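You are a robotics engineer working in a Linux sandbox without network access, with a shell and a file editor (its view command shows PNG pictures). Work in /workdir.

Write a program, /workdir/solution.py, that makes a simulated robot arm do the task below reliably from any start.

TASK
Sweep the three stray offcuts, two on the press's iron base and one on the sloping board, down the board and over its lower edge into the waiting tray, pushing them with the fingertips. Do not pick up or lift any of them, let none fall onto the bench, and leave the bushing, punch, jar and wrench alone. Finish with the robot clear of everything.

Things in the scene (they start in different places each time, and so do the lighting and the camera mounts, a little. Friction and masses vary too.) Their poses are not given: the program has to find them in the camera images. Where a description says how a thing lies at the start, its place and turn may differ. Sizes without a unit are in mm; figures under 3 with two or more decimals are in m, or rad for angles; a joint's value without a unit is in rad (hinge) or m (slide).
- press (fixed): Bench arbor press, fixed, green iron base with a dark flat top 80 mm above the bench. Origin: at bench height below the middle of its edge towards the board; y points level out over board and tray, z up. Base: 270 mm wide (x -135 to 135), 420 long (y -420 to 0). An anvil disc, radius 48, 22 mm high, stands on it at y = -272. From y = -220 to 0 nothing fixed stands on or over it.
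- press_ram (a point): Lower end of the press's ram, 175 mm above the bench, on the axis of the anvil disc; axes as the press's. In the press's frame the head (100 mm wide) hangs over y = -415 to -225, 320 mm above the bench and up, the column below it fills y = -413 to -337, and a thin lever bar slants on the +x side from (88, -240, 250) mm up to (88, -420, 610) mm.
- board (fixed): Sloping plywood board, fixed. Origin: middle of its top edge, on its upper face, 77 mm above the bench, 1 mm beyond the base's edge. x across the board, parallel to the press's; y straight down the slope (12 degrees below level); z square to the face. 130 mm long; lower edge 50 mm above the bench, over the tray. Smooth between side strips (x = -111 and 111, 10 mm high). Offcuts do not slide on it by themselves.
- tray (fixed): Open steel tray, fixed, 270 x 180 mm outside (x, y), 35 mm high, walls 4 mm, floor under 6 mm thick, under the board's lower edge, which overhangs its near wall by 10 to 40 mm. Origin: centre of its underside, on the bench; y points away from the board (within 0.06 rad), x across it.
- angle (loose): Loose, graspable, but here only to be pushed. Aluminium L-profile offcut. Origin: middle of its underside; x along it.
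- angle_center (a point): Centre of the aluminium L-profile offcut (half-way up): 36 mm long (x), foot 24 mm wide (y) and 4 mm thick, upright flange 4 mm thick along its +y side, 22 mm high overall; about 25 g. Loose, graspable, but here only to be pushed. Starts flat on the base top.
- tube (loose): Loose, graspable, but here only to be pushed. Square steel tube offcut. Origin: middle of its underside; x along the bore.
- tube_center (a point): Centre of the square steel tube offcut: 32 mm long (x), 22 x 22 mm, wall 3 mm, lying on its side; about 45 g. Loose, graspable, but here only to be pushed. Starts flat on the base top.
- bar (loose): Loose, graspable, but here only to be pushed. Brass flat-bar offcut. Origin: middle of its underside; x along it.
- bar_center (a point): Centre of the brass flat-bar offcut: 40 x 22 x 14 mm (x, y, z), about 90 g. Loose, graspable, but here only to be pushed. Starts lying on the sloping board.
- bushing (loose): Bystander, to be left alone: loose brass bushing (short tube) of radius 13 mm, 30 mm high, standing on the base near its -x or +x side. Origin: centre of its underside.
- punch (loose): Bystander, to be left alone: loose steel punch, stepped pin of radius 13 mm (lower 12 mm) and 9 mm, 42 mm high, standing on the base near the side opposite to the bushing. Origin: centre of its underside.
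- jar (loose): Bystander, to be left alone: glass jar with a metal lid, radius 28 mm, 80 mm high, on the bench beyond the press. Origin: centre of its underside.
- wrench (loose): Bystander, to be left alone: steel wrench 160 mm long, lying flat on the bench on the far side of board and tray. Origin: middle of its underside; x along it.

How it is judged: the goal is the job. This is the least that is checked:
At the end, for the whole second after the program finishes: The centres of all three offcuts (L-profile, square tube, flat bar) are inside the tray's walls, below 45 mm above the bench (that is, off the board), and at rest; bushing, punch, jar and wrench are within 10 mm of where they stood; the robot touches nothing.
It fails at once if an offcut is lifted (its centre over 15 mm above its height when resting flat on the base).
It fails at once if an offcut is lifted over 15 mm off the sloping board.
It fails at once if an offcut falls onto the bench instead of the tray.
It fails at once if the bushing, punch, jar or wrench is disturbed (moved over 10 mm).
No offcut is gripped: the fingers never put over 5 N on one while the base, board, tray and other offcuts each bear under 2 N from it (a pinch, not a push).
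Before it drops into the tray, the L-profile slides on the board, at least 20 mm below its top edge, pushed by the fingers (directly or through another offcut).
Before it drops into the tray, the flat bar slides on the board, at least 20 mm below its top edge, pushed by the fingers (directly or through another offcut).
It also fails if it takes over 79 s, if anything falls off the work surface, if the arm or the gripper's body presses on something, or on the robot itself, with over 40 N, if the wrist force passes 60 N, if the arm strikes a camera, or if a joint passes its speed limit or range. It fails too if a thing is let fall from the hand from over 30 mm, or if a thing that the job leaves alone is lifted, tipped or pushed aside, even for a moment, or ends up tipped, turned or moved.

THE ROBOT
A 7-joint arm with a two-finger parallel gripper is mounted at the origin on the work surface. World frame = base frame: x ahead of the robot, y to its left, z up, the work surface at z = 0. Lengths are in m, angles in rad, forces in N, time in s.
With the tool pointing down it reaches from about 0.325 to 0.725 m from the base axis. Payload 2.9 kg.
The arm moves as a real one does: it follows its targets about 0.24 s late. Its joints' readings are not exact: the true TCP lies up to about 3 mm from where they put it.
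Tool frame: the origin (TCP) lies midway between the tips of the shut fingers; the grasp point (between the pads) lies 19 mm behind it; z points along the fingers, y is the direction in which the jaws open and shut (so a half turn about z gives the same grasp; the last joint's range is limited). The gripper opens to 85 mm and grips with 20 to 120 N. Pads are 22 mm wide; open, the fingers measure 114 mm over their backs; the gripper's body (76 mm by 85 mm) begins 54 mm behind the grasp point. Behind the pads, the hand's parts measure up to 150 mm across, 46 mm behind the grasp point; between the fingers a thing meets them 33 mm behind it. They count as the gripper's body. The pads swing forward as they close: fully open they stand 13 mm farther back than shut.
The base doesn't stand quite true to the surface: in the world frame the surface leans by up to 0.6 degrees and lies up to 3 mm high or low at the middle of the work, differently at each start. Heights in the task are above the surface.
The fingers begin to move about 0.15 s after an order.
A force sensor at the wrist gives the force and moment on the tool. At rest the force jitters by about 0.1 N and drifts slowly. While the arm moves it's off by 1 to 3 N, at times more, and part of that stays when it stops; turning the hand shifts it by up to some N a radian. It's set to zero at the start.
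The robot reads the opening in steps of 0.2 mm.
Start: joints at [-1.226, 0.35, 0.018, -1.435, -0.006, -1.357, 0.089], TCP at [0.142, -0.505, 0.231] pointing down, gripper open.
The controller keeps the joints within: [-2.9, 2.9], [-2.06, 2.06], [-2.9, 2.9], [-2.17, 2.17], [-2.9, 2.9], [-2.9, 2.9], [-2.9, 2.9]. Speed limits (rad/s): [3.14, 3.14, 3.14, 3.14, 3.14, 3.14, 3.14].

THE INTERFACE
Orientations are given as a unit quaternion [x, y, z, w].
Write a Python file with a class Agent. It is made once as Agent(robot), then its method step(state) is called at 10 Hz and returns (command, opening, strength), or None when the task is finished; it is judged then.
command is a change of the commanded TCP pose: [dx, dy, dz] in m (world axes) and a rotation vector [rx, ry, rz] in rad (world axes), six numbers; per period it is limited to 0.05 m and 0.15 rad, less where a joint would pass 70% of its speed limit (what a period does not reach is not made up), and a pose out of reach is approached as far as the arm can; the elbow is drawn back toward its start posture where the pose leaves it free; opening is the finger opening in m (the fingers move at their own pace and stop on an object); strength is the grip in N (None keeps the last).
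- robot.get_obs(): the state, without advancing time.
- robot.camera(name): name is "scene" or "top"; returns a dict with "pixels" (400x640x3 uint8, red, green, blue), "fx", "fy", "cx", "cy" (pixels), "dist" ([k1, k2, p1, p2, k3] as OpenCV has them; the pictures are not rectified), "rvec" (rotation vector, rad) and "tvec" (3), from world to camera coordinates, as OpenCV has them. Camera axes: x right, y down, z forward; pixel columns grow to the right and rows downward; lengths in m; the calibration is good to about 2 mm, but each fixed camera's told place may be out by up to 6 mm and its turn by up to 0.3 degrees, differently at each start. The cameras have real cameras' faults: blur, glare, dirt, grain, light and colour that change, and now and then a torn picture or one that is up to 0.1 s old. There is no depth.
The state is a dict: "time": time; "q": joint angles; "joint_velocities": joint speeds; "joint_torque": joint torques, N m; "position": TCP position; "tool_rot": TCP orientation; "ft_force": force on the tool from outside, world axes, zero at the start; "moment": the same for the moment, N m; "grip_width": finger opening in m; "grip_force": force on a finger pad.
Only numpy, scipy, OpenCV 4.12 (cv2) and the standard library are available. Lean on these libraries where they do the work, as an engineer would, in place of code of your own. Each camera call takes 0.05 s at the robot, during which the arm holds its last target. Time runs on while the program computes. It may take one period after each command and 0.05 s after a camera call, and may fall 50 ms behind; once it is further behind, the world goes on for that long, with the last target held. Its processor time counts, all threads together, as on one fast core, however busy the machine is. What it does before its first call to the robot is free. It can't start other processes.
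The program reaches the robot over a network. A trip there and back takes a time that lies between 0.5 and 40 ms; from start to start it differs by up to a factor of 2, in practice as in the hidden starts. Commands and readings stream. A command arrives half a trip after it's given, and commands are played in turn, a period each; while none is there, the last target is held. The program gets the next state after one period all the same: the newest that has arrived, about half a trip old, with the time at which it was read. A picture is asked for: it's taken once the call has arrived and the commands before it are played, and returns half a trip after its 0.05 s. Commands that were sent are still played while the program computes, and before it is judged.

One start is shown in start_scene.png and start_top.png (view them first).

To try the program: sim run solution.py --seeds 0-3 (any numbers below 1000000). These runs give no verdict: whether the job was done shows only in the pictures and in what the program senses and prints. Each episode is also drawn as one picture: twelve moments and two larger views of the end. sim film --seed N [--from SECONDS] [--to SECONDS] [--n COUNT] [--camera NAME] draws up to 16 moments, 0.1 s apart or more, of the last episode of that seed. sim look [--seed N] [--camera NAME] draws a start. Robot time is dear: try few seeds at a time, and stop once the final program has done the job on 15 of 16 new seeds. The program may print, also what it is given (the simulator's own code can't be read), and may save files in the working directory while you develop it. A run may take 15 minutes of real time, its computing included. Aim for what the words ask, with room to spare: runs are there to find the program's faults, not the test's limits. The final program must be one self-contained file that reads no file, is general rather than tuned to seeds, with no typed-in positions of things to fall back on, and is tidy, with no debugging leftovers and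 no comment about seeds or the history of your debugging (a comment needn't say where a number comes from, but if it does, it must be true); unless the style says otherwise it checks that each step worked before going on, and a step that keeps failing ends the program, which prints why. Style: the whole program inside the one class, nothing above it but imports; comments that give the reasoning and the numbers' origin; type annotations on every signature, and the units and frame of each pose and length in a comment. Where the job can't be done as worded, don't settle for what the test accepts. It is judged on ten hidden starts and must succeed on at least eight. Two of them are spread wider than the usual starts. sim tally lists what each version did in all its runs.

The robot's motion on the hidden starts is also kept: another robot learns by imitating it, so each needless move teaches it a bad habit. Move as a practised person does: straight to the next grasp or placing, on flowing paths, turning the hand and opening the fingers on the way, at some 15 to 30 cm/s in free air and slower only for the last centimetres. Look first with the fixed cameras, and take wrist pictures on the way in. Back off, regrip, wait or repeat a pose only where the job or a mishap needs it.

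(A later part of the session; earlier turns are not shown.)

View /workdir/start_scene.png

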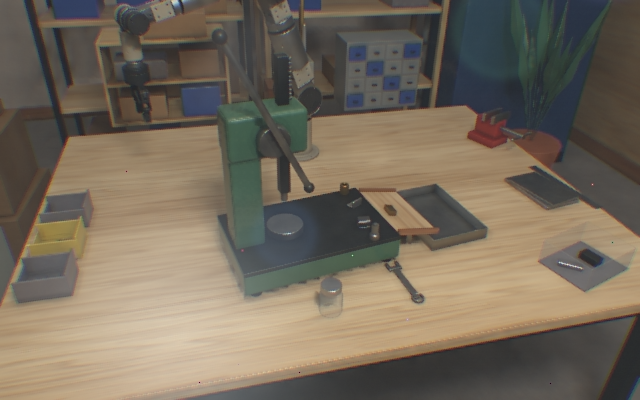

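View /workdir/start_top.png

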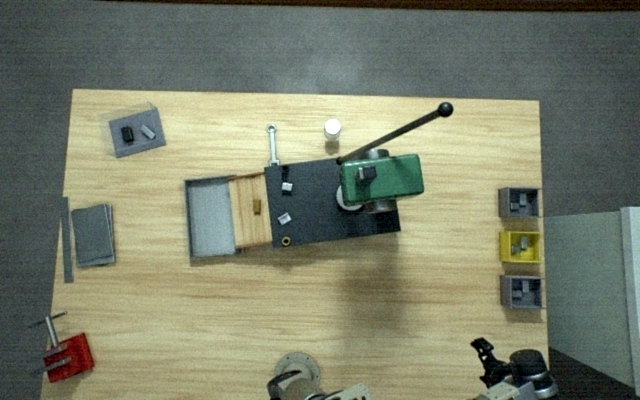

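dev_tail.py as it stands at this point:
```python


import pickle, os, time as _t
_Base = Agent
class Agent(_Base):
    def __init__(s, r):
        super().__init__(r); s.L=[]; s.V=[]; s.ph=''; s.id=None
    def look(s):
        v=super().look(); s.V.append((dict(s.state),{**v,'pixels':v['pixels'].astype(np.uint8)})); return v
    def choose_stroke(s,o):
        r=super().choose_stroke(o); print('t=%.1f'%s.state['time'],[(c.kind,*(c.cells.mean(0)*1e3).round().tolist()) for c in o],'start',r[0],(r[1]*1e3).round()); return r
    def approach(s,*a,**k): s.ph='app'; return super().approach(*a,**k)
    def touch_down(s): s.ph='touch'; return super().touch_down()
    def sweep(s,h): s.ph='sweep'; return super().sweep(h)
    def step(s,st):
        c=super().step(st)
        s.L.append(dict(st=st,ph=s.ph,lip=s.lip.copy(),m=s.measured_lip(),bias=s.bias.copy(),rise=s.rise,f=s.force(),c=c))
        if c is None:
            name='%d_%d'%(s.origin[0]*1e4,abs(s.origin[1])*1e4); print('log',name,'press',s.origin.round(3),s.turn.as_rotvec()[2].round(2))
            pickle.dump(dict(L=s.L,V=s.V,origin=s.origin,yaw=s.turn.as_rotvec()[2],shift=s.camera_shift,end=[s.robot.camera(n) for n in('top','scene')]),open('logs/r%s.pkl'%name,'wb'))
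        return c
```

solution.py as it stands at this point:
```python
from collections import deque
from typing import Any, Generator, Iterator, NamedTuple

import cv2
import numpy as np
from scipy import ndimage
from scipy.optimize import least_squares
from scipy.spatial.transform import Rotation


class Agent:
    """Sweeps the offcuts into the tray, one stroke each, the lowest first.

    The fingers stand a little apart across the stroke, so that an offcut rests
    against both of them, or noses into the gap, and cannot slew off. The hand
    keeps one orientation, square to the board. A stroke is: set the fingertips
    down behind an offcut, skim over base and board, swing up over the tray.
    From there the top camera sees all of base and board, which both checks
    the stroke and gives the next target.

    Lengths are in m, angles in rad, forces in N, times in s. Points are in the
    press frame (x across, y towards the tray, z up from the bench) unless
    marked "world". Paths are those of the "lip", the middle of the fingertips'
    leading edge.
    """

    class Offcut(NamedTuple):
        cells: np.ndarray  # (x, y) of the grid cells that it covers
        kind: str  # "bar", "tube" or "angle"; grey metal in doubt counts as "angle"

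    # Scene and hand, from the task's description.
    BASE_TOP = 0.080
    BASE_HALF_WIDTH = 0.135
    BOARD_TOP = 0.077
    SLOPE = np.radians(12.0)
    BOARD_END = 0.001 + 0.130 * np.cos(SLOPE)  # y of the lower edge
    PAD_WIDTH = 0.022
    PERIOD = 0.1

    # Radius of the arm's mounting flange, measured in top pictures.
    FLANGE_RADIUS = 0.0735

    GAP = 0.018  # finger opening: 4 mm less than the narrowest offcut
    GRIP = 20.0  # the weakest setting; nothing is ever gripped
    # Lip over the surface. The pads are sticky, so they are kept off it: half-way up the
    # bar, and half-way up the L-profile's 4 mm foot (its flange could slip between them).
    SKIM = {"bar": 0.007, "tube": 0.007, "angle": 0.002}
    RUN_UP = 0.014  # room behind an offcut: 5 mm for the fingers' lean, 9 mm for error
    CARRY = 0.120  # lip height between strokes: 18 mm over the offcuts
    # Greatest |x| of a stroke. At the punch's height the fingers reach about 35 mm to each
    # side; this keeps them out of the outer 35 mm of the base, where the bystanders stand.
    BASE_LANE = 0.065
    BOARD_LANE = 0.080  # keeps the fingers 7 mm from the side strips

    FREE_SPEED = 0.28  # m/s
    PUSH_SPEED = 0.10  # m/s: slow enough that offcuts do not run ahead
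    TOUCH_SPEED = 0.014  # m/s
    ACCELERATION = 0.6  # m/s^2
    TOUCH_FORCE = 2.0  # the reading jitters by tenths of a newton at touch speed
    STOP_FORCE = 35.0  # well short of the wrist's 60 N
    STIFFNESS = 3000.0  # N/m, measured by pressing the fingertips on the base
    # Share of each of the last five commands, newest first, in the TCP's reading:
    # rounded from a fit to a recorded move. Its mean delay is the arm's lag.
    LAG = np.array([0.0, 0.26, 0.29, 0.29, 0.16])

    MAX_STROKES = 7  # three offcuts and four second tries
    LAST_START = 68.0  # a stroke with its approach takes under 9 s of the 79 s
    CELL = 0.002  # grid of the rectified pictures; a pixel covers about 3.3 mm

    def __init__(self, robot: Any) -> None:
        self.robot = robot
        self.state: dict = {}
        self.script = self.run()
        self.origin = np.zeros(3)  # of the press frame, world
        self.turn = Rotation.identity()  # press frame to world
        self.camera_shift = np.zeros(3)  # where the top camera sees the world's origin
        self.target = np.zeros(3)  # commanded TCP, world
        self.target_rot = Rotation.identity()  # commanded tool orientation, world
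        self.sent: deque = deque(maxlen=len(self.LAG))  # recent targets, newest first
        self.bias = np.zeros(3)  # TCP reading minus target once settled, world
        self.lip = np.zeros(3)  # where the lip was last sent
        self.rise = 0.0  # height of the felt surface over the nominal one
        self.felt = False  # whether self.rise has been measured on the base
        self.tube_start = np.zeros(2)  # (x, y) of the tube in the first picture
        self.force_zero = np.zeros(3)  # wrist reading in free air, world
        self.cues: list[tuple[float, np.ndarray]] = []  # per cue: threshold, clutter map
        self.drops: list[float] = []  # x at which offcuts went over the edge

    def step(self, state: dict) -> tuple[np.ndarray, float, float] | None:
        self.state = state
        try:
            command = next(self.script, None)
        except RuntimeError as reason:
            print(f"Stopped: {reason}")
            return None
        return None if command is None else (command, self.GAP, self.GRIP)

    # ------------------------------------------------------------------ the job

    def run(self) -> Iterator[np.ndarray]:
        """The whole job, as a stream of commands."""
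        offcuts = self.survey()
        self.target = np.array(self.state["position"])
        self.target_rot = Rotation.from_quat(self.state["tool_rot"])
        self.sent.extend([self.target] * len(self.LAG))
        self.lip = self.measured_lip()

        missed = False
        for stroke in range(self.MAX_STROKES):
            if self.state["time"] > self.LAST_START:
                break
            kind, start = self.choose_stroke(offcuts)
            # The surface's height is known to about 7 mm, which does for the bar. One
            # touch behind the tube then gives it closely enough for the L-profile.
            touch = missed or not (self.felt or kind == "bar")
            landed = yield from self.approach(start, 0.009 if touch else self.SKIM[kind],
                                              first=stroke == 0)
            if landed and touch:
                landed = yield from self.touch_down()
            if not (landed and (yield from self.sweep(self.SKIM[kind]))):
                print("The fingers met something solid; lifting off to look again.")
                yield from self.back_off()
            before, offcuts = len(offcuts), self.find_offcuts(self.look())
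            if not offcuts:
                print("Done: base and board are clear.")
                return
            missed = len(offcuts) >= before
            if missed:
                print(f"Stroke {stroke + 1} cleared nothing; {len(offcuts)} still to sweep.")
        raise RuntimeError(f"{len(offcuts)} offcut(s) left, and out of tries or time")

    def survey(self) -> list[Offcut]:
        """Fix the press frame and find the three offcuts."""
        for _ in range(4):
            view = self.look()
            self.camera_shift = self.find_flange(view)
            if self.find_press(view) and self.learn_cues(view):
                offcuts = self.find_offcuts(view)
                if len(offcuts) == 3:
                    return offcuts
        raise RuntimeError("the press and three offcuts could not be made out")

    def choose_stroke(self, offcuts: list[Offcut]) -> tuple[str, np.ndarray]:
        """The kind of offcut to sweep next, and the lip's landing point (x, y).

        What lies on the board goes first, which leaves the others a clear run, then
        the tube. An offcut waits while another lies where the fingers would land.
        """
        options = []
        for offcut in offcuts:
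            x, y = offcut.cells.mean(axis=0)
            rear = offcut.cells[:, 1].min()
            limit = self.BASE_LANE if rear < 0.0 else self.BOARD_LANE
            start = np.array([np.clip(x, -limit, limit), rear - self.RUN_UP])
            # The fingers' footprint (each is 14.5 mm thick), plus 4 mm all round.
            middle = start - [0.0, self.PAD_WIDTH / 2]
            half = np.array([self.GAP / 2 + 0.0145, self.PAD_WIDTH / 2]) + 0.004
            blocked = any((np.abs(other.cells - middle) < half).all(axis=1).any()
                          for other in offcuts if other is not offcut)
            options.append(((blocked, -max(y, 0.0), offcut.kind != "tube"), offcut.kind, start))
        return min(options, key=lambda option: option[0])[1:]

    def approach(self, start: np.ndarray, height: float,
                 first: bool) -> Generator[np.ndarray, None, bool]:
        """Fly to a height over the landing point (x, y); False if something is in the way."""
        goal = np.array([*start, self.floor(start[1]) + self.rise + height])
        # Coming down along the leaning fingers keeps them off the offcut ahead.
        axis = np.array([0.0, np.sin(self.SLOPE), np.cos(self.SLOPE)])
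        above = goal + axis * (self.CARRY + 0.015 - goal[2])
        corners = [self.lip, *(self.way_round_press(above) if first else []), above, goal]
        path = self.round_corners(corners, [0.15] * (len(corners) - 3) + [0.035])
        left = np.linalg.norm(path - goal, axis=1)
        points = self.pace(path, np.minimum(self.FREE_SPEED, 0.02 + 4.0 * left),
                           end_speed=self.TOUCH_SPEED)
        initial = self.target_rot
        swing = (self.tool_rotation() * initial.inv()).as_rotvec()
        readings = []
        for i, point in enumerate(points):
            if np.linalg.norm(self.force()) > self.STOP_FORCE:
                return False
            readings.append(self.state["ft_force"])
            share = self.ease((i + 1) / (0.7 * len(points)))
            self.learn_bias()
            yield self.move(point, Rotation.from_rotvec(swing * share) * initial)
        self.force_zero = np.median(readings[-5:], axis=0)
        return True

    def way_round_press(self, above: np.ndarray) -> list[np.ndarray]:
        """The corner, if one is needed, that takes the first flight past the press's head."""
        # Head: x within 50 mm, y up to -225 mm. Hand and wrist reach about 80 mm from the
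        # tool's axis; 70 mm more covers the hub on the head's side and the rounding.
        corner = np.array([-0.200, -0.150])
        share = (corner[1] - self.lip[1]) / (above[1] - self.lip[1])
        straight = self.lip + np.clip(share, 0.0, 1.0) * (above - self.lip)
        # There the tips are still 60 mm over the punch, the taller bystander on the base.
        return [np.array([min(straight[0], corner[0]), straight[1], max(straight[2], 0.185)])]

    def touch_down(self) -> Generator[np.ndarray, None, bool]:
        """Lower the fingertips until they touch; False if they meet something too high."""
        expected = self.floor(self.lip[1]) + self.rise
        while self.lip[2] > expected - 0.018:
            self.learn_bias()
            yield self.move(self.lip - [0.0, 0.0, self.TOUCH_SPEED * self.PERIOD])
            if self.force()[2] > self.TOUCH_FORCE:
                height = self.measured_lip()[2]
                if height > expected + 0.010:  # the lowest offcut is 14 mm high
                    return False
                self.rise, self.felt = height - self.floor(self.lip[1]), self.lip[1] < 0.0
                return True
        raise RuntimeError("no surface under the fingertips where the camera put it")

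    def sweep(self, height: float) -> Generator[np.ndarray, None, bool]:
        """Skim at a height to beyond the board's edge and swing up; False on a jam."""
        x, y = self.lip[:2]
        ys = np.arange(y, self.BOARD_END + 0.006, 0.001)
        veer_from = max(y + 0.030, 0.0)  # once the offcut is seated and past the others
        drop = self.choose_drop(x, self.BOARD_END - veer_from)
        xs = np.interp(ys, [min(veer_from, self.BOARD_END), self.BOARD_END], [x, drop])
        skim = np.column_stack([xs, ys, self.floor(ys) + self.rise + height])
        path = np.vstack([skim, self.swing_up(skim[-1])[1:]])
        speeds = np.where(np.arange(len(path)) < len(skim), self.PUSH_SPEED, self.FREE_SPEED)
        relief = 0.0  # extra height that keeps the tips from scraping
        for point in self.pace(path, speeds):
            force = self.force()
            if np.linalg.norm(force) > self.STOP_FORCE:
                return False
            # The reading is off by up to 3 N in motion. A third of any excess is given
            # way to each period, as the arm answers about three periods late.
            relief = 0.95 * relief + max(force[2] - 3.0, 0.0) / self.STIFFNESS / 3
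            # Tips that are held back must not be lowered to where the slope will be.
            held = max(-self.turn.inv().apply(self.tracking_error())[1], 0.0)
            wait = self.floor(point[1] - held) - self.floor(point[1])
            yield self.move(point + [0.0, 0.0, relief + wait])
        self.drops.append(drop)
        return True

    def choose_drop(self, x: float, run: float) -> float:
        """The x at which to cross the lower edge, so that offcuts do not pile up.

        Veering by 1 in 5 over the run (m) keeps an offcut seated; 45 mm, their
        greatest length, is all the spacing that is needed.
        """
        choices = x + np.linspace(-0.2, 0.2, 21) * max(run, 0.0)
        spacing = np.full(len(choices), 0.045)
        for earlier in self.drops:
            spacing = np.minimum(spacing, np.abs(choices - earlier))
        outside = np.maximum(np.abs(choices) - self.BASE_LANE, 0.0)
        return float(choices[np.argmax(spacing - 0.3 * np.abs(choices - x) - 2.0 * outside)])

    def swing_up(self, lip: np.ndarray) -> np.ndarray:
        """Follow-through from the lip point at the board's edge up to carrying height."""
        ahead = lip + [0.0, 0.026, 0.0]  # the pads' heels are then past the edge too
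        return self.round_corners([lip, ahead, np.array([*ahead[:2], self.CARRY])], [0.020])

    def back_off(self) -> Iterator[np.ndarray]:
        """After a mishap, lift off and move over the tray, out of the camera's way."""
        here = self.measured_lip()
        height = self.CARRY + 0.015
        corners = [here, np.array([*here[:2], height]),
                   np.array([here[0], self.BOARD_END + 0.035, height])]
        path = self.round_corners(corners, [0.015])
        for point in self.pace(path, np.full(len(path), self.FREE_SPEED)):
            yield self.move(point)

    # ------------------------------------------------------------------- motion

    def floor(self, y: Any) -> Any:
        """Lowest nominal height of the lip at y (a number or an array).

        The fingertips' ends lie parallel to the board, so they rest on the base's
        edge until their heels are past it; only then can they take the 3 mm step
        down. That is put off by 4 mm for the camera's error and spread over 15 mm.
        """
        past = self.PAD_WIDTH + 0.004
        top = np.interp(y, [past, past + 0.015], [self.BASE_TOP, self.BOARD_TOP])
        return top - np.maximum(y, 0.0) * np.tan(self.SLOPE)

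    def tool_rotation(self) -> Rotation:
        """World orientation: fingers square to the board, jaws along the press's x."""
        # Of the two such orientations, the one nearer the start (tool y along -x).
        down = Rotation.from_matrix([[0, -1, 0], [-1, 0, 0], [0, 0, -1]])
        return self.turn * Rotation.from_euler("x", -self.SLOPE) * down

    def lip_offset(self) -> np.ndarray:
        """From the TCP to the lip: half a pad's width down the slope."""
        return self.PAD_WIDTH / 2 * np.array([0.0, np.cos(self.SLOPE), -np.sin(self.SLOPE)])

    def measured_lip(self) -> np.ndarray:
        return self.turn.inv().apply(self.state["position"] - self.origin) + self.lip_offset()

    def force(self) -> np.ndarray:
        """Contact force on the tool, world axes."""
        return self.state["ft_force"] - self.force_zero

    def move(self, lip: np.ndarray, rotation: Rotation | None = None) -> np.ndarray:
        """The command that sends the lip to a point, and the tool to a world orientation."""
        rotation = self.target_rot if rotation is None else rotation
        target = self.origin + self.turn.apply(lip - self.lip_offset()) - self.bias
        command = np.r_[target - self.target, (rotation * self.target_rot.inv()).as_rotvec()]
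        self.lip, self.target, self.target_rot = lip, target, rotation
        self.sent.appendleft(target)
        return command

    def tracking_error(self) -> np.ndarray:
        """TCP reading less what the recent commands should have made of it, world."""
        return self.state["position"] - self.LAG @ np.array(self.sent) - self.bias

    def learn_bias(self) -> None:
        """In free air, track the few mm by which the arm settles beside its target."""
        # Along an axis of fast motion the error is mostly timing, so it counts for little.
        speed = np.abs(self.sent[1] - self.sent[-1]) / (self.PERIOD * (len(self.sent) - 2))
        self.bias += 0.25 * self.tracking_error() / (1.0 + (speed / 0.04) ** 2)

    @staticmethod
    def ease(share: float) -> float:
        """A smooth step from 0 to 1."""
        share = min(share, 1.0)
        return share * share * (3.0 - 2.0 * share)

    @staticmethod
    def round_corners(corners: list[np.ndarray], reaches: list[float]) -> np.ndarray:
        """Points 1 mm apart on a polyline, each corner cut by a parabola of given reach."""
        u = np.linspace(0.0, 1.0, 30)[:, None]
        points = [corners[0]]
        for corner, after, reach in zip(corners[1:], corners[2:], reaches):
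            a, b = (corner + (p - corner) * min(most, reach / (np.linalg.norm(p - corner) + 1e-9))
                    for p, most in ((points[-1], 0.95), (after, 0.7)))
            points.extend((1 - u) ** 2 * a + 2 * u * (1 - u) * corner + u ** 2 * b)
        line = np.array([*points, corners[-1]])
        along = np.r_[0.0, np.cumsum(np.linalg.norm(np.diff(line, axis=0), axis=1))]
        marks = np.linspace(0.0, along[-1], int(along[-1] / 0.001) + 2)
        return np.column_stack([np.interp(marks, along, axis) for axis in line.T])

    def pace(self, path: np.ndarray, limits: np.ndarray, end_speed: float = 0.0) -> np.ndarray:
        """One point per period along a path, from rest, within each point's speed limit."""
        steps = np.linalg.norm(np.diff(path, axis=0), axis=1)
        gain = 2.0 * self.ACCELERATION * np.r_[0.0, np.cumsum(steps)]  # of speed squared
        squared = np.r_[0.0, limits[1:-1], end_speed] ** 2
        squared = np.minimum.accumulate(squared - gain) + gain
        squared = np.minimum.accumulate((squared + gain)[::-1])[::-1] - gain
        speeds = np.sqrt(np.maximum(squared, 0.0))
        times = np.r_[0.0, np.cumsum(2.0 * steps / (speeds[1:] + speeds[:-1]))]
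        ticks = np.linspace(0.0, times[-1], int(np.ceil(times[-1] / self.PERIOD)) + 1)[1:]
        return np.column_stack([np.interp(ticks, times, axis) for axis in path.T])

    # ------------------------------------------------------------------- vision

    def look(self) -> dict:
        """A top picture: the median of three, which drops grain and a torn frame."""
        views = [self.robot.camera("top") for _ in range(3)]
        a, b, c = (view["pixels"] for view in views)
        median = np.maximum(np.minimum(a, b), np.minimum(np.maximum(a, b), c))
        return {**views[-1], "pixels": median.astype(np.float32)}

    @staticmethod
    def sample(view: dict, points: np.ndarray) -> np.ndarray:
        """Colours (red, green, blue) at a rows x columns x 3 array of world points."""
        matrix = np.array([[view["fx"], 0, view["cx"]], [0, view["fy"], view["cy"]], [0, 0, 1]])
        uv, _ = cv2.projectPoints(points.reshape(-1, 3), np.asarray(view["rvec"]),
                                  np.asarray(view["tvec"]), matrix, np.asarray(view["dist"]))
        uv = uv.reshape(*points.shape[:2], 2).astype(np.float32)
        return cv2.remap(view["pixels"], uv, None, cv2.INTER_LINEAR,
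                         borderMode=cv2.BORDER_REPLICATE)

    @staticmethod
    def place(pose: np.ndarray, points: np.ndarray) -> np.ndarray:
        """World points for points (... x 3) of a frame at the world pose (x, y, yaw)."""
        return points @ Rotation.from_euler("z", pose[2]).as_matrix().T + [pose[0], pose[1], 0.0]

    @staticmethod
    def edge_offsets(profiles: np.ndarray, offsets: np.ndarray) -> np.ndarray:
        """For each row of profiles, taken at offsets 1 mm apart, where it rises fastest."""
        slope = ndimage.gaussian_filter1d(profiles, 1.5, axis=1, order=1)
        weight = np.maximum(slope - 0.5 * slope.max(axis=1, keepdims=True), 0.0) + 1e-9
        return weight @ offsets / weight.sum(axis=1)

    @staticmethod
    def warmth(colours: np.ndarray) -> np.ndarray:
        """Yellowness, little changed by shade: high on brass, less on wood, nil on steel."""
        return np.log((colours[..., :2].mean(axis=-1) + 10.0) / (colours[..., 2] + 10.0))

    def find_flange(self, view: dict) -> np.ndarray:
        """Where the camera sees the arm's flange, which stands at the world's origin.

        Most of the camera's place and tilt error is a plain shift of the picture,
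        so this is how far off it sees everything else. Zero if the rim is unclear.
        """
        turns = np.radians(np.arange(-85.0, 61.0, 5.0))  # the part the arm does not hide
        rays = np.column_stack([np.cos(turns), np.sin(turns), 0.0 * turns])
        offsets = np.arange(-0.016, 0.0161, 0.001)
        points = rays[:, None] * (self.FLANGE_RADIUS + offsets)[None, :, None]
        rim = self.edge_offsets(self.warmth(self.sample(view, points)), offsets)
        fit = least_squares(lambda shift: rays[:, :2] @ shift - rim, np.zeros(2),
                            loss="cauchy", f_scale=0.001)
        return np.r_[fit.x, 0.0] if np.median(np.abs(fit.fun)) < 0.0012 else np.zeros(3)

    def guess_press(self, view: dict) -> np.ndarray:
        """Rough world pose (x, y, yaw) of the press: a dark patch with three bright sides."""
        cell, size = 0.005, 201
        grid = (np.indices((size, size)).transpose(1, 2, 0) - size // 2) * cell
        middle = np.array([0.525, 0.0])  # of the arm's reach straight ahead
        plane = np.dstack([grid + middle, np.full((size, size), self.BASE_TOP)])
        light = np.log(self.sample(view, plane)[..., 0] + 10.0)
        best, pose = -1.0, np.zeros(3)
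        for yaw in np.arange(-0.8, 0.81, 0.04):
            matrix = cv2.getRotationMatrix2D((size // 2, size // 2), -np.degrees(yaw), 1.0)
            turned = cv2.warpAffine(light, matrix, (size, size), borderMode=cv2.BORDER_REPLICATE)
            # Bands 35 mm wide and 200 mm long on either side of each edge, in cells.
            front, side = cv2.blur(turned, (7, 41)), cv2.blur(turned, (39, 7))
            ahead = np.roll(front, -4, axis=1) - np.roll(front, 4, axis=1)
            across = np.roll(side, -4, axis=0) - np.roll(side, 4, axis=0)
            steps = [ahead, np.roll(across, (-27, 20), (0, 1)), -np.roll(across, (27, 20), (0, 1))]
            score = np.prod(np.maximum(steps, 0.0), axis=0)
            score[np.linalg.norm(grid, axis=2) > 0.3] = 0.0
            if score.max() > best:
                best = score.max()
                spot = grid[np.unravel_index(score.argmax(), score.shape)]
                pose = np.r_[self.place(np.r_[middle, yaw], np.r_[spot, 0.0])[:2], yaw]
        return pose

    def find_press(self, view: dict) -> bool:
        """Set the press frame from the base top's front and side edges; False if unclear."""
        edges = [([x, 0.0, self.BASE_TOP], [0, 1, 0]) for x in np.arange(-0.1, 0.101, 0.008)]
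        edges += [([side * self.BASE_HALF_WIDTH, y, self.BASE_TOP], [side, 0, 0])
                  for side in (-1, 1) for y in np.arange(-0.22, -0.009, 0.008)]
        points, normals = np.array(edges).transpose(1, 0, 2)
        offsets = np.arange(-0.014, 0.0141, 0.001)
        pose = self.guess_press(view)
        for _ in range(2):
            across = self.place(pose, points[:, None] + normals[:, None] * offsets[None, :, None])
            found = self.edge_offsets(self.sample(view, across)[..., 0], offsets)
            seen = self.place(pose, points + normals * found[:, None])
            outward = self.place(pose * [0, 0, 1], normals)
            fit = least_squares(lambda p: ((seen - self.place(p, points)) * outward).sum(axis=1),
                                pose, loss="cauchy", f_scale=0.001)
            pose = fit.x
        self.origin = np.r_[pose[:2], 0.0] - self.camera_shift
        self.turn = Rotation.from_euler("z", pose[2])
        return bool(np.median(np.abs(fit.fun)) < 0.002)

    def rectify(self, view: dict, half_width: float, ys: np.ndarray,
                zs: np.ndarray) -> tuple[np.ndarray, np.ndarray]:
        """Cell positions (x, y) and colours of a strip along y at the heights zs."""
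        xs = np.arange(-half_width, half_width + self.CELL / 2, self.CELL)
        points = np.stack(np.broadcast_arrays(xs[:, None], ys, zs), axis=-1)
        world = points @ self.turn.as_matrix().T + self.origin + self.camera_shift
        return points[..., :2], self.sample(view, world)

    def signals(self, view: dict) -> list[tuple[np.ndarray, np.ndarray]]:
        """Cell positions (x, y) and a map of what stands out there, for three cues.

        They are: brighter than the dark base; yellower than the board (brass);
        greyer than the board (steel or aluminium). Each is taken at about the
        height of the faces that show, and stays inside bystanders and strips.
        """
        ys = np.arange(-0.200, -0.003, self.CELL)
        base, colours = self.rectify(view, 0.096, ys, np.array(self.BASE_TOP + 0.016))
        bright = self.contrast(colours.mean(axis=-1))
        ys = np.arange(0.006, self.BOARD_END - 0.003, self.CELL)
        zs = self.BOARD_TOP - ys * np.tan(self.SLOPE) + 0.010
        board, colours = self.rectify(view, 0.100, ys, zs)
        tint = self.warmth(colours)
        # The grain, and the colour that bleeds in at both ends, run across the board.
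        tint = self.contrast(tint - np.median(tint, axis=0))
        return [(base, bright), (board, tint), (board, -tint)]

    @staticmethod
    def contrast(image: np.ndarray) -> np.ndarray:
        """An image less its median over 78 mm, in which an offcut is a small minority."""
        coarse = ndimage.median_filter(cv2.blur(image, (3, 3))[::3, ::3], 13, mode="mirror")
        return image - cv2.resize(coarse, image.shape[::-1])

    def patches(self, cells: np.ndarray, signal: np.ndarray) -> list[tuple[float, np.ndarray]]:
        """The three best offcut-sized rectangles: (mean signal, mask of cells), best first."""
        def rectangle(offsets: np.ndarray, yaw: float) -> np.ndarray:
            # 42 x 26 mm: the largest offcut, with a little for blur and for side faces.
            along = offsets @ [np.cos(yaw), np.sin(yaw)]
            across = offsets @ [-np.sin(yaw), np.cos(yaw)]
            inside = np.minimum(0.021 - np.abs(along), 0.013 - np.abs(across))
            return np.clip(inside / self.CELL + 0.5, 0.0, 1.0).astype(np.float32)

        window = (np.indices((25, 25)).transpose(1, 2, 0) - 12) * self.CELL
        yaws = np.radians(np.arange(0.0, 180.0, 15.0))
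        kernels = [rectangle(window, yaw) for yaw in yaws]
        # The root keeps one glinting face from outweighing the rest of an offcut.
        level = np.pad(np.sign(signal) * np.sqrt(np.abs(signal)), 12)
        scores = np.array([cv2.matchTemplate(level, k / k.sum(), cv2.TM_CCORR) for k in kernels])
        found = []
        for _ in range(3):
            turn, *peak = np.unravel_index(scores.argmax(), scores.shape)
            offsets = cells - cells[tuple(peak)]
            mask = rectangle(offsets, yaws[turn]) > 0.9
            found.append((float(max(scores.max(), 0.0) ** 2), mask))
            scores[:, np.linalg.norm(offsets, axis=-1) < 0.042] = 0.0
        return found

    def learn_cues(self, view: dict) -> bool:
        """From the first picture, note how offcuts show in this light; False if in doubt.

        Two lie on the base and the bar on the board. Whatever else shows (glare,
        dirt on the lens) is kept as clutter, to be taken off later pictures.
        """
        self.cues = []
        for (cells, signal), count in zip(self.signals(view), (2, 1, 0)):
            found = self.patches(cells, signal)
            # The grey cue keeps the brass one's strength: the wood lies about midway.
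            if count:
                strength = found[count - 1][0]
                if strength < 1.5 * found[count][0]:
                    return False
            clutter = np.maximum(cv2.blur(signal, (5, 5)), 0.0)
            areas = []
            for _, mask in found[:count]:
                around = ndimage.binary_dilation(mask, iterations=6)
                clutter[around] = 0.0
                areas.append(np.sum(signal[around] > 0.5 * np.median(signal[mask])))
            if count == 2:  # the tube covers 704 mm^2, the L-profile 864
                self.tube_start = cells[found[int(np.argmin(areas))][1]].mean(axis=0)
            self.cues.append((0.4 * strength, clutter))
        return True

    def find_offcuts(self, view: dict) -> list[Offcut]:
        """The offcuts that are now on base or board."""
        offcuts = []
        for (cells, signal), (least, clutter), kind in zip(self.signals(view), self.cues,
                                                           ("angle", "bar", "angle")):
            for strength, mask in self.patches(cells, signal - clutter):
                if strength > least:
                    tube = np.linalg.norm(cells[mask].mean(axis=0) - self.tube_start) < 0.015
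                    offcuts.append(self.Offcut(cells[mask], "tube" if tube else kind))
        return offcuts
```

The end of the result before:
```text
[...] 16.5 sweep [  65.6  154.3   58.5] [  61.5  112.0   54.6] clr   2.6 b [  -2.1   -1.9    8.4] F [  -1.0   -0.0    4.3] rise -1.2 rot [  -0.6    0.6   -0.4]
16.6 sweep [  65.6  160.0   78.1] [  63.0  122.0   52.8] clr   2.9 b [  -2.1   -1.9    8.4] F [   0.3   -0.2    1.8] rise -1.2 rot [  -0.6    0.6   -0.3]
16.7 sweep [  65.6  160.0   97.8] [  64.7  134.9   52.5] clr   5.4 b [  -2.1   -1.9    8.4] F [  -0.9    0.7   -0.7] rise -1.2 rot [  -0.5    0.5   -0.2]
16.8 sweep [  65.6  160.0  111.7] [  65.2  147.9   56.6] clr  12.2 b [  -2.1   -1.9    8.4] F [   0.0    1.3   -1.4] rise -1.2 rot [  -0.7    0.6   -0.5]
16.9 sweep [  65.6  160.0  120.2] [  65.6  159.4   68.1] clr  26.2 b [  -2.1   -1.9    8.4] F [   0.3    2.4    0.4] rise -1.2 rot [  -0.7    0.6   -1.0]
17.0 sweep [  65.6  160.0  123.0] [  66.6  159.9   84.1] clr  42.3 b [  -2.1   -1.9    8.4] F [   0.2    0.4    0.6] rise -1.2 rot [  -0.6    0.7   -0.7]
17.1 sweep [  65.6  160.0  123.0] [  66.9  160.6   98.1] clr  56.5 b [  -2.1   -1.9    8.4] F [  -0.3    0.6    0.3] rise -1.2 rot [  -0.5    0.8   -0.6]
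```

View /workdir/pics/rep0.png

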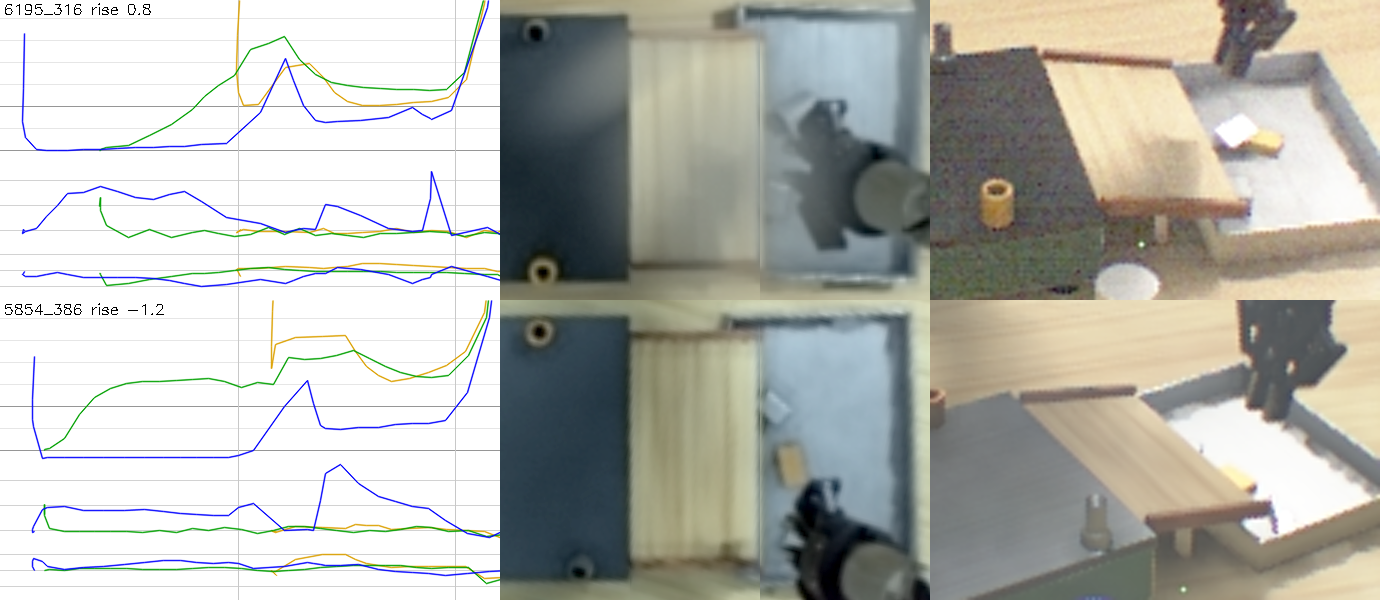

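```bash
cd /workdir; cat > b.py <<'E'
import pickle,numpy as np,glob
np.set_printoptions(precision=1,suppress=True,linewidth=200)
from solution import Agent
for f in sorted(glob.glob('logs/r*.pkl')):
    L=pickle.load(open(f,'rb'))['L'][:-1]; p=np.array([l['st']['position'] for l in L]); c=p[0]+np.cumsum([l['c'][0][:3] for l in L],0); F=np.array([l['f'] for l in L])
    E=[];V=[];ph=[]
    for k in range(6,len(L)):
        s=c[k-5:k][::-1]; E.append(p[k]-Agent.LAG@s); V.append(abs(s[1]-s[-1])/.3); ph.append(L[k]['ph']=='app')
    E=np.array(E)*1e3;V=np.array(V);ph=np.array(ph)
    print(f,'nominal-start',(np.array([.142,-.505,.231])-p[0])*1e3)
    for n in(30,60,100,200): print(n,'med slow',np.array([np.median(E[:n][(V[:n,a]<.05),a]) if (V[:n,a]<.05).any() else np.nan for a in range(3)]),'all',np.median(E[:n],0))
    print(E[:45].T)
E
python3 b.py; sim film --seed 0 --from 14.2 --to 16.6 --n 16 --camera scene
```

```text
logs/r5854_386.pkl nominal-start [-0.8 -2.   5.4]
30 med slow [-2.  -2.   6.3] all [-2.  -3.5  6.5]
60 med slow [-0.4 -2.4  6.4] all [-1.  -2.9  6.4]
100 med slow [-0.8 -2.8  6.2] all [-0.9 -2.6  6.3]
200 med slow [-0.8 -2.2  6.2] all [-0.8 -2.6  6.2]
[[ 1.   0.4  0.4 -0.3 -0.8 -1.  -1.1 -1.3 -1.5 -1.7 -1.9 -1.8 -1.7 -3.6 -5.5 -5.1 -4.  -4.  -3.9 -3.7 -3.6 -3.4 -2.5 -3.7 -5.7 -4.9 -3.4 -2.  -1.  -1.  -1.  -0.4  1.7  1.4  0.6 -0.  -0.2 -0.3 -0.2
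  -0.4 -0.5 -0.8 -1.  -4.  -4.2]
 [-1.  -1.6 -2.3 -2.4 -2.6 -2.8 -3.1 -3.3 -3.5 -3.7 -3.9 -4.3 -4.4 -4.  -3.8 -4.2 -4.4 -4.5 -4.6 -4.7 -4.7 -4.7 -3.5  1.1  1.1 -0.6 -1.5 -2.5 -3.5 -4.2 -6.9 -9.8 -5.4  1.6  5.9  1.9 -1.4 -3.8 -5.5
  -4.7 -3.1 -2.  -1.7 -2.   0.8]
 [ 4.8  5.1  5.4  5.7  5.8  5.8  5.8  5.8  5.7  5.7  6.1  8.3  8.9  7.5  6.1  6.4  6.7  6.9  7.1  7.2  7.4  7.4  7.1  6.2  6.   6.9  7.5  7.5  7.5  7.   6.8  7.6  8.   7.   6.4  6.1  5.9  5.9  5.9
   5.8  5.8  5.7  5.3  2.5  2.5]]
logs/r6195_316.pkl nominal-start [-1.3  0.5  2.6]
30 med slow [-1.9 -0.1  4. ] all [-1.   0.2  4.3]
60 med slow [-1.4 -0.4  3.8] all [-1.1  0.1  3.9]
100 med slow [-1.4 -0.3  3.4] all [-1.3  0.1  3.8]
200 med slow [-1.5  0.1  3.4] all [-1.3  0.1  3.7]
[[ 1.1  0.6 -0.3 -0.9 -1.  -0.9 -0.6 -0.1  0.8  1.3  0.9  1.  -0.2 -2.5 -1.7 -1.9 -1.9 -1.7 -0.9 -1.  -1.1 -1.5 -2.7 -5.  -4.8 -3.7 -2.3 -1.4 -1.4 -1.5 -1.9 -1.7 -0.9 -1.  -1.1 -1.2 -0.9 -0.4 -0.2
  -0.6 -0.9 -1.1 -1.3 -1.5 -1.6]
 [ 0.4 -0.2 -1.  -1.  -1.5 -1.6 -1.5 -1.1 -0.3  0.4  0.1 -0.2  0.   0.5  0.2  0.2  0.2  0.4  0.7  0.9  1.2  1.4  2.3  3.   2.   0.9 -0.1 -1.  -1.2 -2.9 -5.9 -4.8  1.5  6.2  5.3  2.1  0.1 -0.6 -0.4
  -0.1  0.4  1.   1.7  1.5  1. ]
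 [ 2.8  3.2  3.6  3.8  3.9  4.   4.   3.9  3.9  3.9  4.4  6.4  6.   4.1  4.3  4.5  4.8  5.   5.2  5.4  5.5  5.3  4.6  4.2  4.6  5.   5.   4.8  4.2  3.8  3.6  3.3  2.6  2.5  2.5  2.7  3.   2.9  2.8
   2.8  2.8  2.8  2.9  3.3  4.1]]
picture: /workdir/pics/part_0_0.png
```

View /workdir/pics/part_0_0.png

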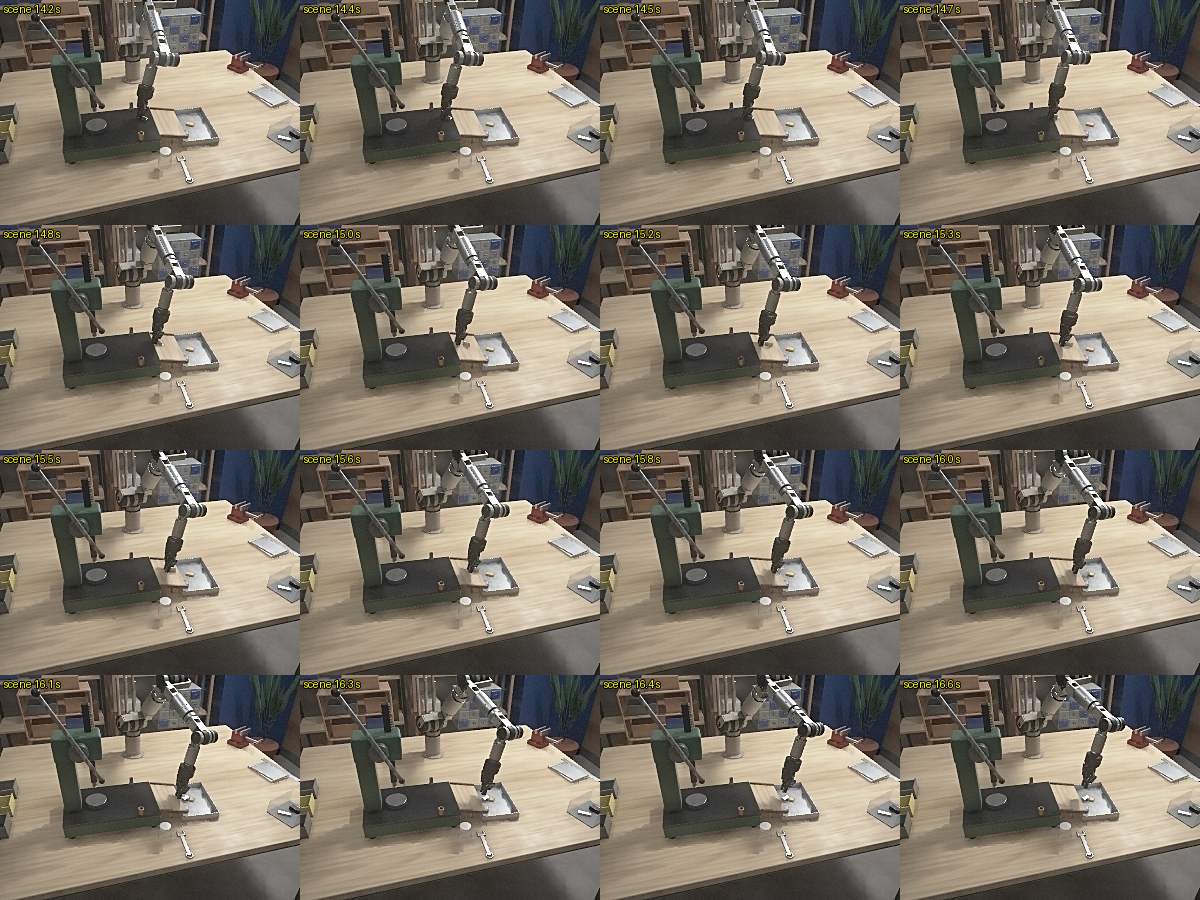

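```bash
cd /workdir; cat > ed.py <<'E'
s=open('solution.py').read()
def between(a,b,new):
    global s
    i=s.index(a); j=s.index(b,i) if b else len(s); s=s[:i]+new+s[j:]
def rep(a,b):
    global s
    assert a in s,a
    s=s.replace(a,b)
def save(): open('solution.py','w').write(s)
E
python3 - <<'E'
exec(open('ed.py').read())
between("    def learn_bias","    @staticmethod\n    def ease",'''    def learn_bias(self) -> None:
        """In free air, learn the constant few mm by which the arm settles beside its target.

        Fast motion and joints that stick at a reversal both falsify single
        readings, hence the median over the slower third of all so far.
        """
        travel = np.linalg.norm(self.sent[0] - self.sent[-1])
        self.offsets.append((travel, self.tracking_error() + self.bias))
        slow = sorted(self.offsets, key=lambda entry: entry[0])[:len(self.offsets) // 3 + 1]
        recent = self.offsets[-8:]
        self.bias = np.median([offset for _, offset in slow + recent], axis=0)

''')
rep("        self.lip = np.zeros(3)  #","        self.offsets: list[tuple[float, np.ndarray]] = []  # (recent travel, one such reading)\n        self.lip = np.zeros(3)  #")
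save()
E
cat > b2.py <<'E'
import pickle,numpy as np,glob
np.set_printoptions(precision=1,suppress=True,linewidth=200)
from solution import Agent
for f in sorted(glob.glob('logs/r*.pkl')):
    L=pickle.load(open(f,'rb'))['L'][:-1]; p=np.array([l['st']['position'] for l in L]); c=np.vstack([[p[0]]*5,p[0]+np.cumsum([l['c'][0][:3] for l in L],0)])
    print(f,'nominal-start',(np.array([.142,-.505,.231])-p[0])*1e3); O=[]
    for k,l in enumerate(L):
        s=c[k:k+5][::-1]
        if abs(l['f'][2])<2: O.append((np.linalg.norm(s[0]-s[-1]),*((p[k]-Agent.LAG@s)*1e3),k,l['ph']!='sweep'))
        if l['ph']=='app' and L[k+1]['ph']!='app':
            o=np.array(O); o=o[o[:,4]>5]; a=o[o[:,5]>0]
            print(k,'all',np.median(o[:,1:4],0),'slowhalf',np.median(o[o[:,0]<=np.median(o[:,0]),1:4],0),'app slowhalf',np.median(a[a[:,0]<=np.median(a[:,0]),1:4],0))
E
python3 b2.py
```

```text
logs/r5854_386.pkl nominal-start [-0.8 -2.   5.4]
32 all [-2.1 -3.4  6.2] slowhalf [-3.  -2.   6.6] app slowhalf [-3.  -2.   6.6]
69 all [-1.  -2.8  6.7] slowhalf [-1.  -2.   6.4] app slowhalf [-1.1 -2.3  7. ]
130 all [-0.8 -2.4  6.4] slowhalf [-0.8 -2.2  6.2] app slowhalf [-1.1 -2.1  6.9]
logs/r6195_316.pkl nominal-start [-1.3  0.5  2.6]
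31 all [-0.9  0.2  4.3] slowhalf [-1.1  0.9  4.6] app slowhalf [-1.1  0.9  4.6]
69 all [-1.2  0.1  4. ] slowhalf [-1.4  0.3  3.1] app slowhalf [-1.5  0.5  4.6]
124 all [-1.1  0.1  4. ] slowhalf [-1.2  0.3  3.4] app slowhalf [-1.2  0.2  4.4]
```

```bash
cd /workdir; python3 - <<'E'
exec(open('ed.py').read())
between("    def learn_bias","    @staticmethod\n    def ease",'''    def learn_bias(self) -> None:
        """Learn the constant few mm by which the arm settles beside its target.

        Fast motion, contact and joints that stick at a reversal all falsify single
        readings, hence the median over the slower half of those taken in free air.
        """
        if abs(self.force()[2]) < self.TOUCH_FORCE:
            travel = np.linalg.norm(self.sent[0] - self.sent[-1])
            self.offsets.append(np.r_[travel, self.tracking_error() + self.bias])
            offsets = np.array(self.offsets)
            self.bias = np.median(offsets[offsets[:, 0] <= np.median(offsets[:, 0]), 1:], axis=0)

''')
rep("self.offsets: list[tuple[float, np.ndarray]] = []  # (recent travel, one such reading)","self.offsets: list[np.ndarray] = []  # single readings of it: (recent travel, x, y, z)")
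rep("            self.learn_bias()\n","")
rep("        rotation = self.target_rot if rotation is None else rotation\n","        self.learn_bias()\n        rotation = self.target_rot if rotation is None else rotation\n")
rep('"angle": 0.002}','"angle": 0.0023}')
rep("kind, start = self.choose_stroke(offcuts)","offcut, start = self.choose_stroke(offcuts)\n            skim = self.SKIM[offcut.kind]")
rep('or kind == "bar")','or offcut.kind == "bar")')
rep('''self.approach(start, 0.009 if touch else self.SKIM[kind],
                                              first=stroke == 0)''','self.approach(start, 0.009 if touch else skim, stroke == 0)')
rep("            if not (landed and (yield from self.sweep(self.SKIM[kind]))):","            lanes = [other.cells[:, 0].mean() for other in offcuts if other is not offcut]\n            if not (landed and (yield from self.sweep(skim, lanes))):")
rep("-> tuple[str, np.ndarray]:\n        \"\"\"The kind of offcut to sweep","-> tuple[Offcut, np.ndarray]:\n        \"\"\"The offcut to sweep")
rep('"tube"), offcut.kind, start))','"tube"), offcut, start))')
rep('''def sweep(self, height: float) -> Generator[np.ndarray, None, bool]:
        """Skim at a height to beyond the board's edge and swing up; False on a jam."""''','''def sweep(self, height: float, lanes: list[float]) -> Generator[np.ndarray, None, bool]:
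        """Skim at a height to beyond the board's edge and swing up; False on a jam.

        `lanes` are the x of the offcuts still to come, for which room is left in the tray.
        """''')
rep("self.choose_drop(x, self.BOARD_END - veer_from)","self.choose_drop(x, self.BOARD_END - veer_from, self.drops + lanes)")
rep("def choose_drop(self, x: float, run: float) -> float:\n        \"\"\"The x at which to cross the lower edge, so that offcuts do not pile up.","def choose_drop(self, x: float, run: float, taken: list[float]) -> float:\n        \"\"\"The x at which to cross the lower edge, away from those taken, so as not to pile up.")
rep("for earlier in self.drops:\n            spacing = np.minimum(spacing, np.abs(choices - earlier))","for other in taken:\n            spacing = np.minimum(spacing, np.abs(choices - other))")
save()
E
sed -i "s/r\[0\],(r\[1\]/r[0].kind,(r[1]/; s/def sweep(s,h): s.ph='sweep'; return super().sweep(h)/def sweep(s,*h): s.ph='sweep'; return super().sweep(*h)/" dev_tail.py
cat solution.py dev_tail.py > dev.py; rm logs/r*; sim run dev.py --seeds 2-7; python3 rep.py 6
```

View /workdir/pics/rep0.png

```text
seed 2: ran (17.74 s)
  peaks (forces smoothed over 0.04 s; joint_speed as a share of its limit): {'wrist_N': 10.22, 'joint_speed': 0.39}
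  printed:
    t=0.0 [('angle', 46.0, -36.0), ('tube', -54.0, -70.0), ('bar', -18.0, 54.0)] start bar [-18.  18.]
    t=5.3 [('angle', 46.0, -36.0), ('tube', -54.0, -70.0)] start tube [ -54. -106.]
    t=11.5 [('angle', 46.0, -36.0)] start angle [ 46. -68.]
    Done: base and board are clear.
    log 5920_686 press [ 0.592 -0.069  0.   ] -0.21
seed 3: ran (18.51 s, 0.16 s of it while the program computed)
  peaks (forces smoothed over 0.04 s; joint_speed as a share of its limit): {'wrist_N': 5.74, 'joint_speed': 0.33}
  printed:
    t=0.0 [('angle', -42.0, -68.0), ('tube', 60.0, -78.0), ('bar', -52.0, 80.0)] start bar [-52.  44.]
    t=5.2 [('angle', -42.0, -68.0), ('tube', 60.0, -78.0)] start tube [  60. -114.]
    t=11.7 [('angle', -42.0, -68.0)] start angle [ -42. -102.]
    Done: base and board are clear.
    log 6083_514 press [ 0.608 -0.051  0.   ] 0.04
seed 4: ran (17.61 s, 0.16 s of it while the program computed)
  peaks (forces smoothed over 0.04 s; joint_speed as a share of its limit): {'wrist_N': 17.27, 'joint_speed': 0.31}
  printed:
    t=0.0 [('angle', -58.0, -56.0), ('tube', 46.0, -40.0), ('bar', 20.0, 52.0)] start bar [20. 26.]
    t=5.7 [('angle', -58.0, -54.0), ('tube', 44.0, -40.0)] start tube [ 44. -72.]
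    t=11.2 [('angle', -58.0, -54.0)] start angle [-58. -80.]
    Done: base and board are clear.
    log 6143_42 press [0.614 0.004 0.   ] 0.06
seed 5: ran (18.49 s, 0.13 s of it while the program computed)
  peaks (forces smoothed over 0.04 s; joint_speed as a share of its limit): {'wrist_N': 21.95, 'joint_speed': 0.71}
  printed:
    t=0.0 [('angle', 52.0, -70.0), ('tube', -52.0, -68.0), ('bar', 6.0, 48.0)] start bar [ 6. 16.]
    t=5.4 [('angle', 52.0, -70.0), ('tube', -52.0, -68.0)] start tube [ -52. -104.]
    t=11.7 [('angle', 52.0, -70.0)] start angle [  52. -106.]
    Done: base and board are clear.
    log 5133_392 press [ 0.513 -0.039  0.   ] -0.11
seed 6: ran (18.88 s)
  peaks (forces smoothed over 0.04 s; joint_speed as a share of its limit): {'wrist_N': 16.19, 'joint_speed': 0.62}
  printed:
    t=0.0 [('angle', 52.0, -92.0), ('tube', -32.0, -94.0), ('bar', 14.0, 42.0)] start bar [14. 16.]
    t=5.6 [('angle', 52.0, -92.0), ('tube', -32.0, -94.0)] start tube [ -32. -130.]
    t=11.8 [('angle', 52.0, -92.0)] start angle [  52. -128.]
    Done: base and board are clear.
    log 4597_641 press [0.46  0.064 0.   ] -0.06
seed 7: ran (18.19 s, 0.06 s of it while the program computed)
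  peaks (forces smoothed over 0.04 s; joint_speed as a share of its limit): {'wrist_N': 13.7, 'joint_speed': 0.36}
  printed:
    t=0.0 [('angle', 54.0, -72.0), ('tube', -56.0, -70.0), ('bar', 12.0, 70.0)] start bar [12. 40.]
    t=5.4 [('angle', 54.0, -72.0), ('tube', -56.0, -70.0)] start tube [ -56. -102.]
    t=11.4 [('angle', 54.0, -72.0)] start angle [  54. -108.]
    Done: base and board are clear.
    log 5027_782 press [0.503 0.078 0.   ] 0.07
seed 2 drawn, picture: /workdir/pics/film_35_2.png
seed 3 drawn, picture: /workdir/pics/film_35_3.png
seed 4 drawn, picture: /workdir/pics/film_35_4.png
seed 5 drawn, picture: /workdir/pics/film_35_5.png
seed 6 drawn, picture: /workdir/pics/film_35_6.png
seed 7 drawn, picture: /workdir/pics/film_35_7.png
6 run
```

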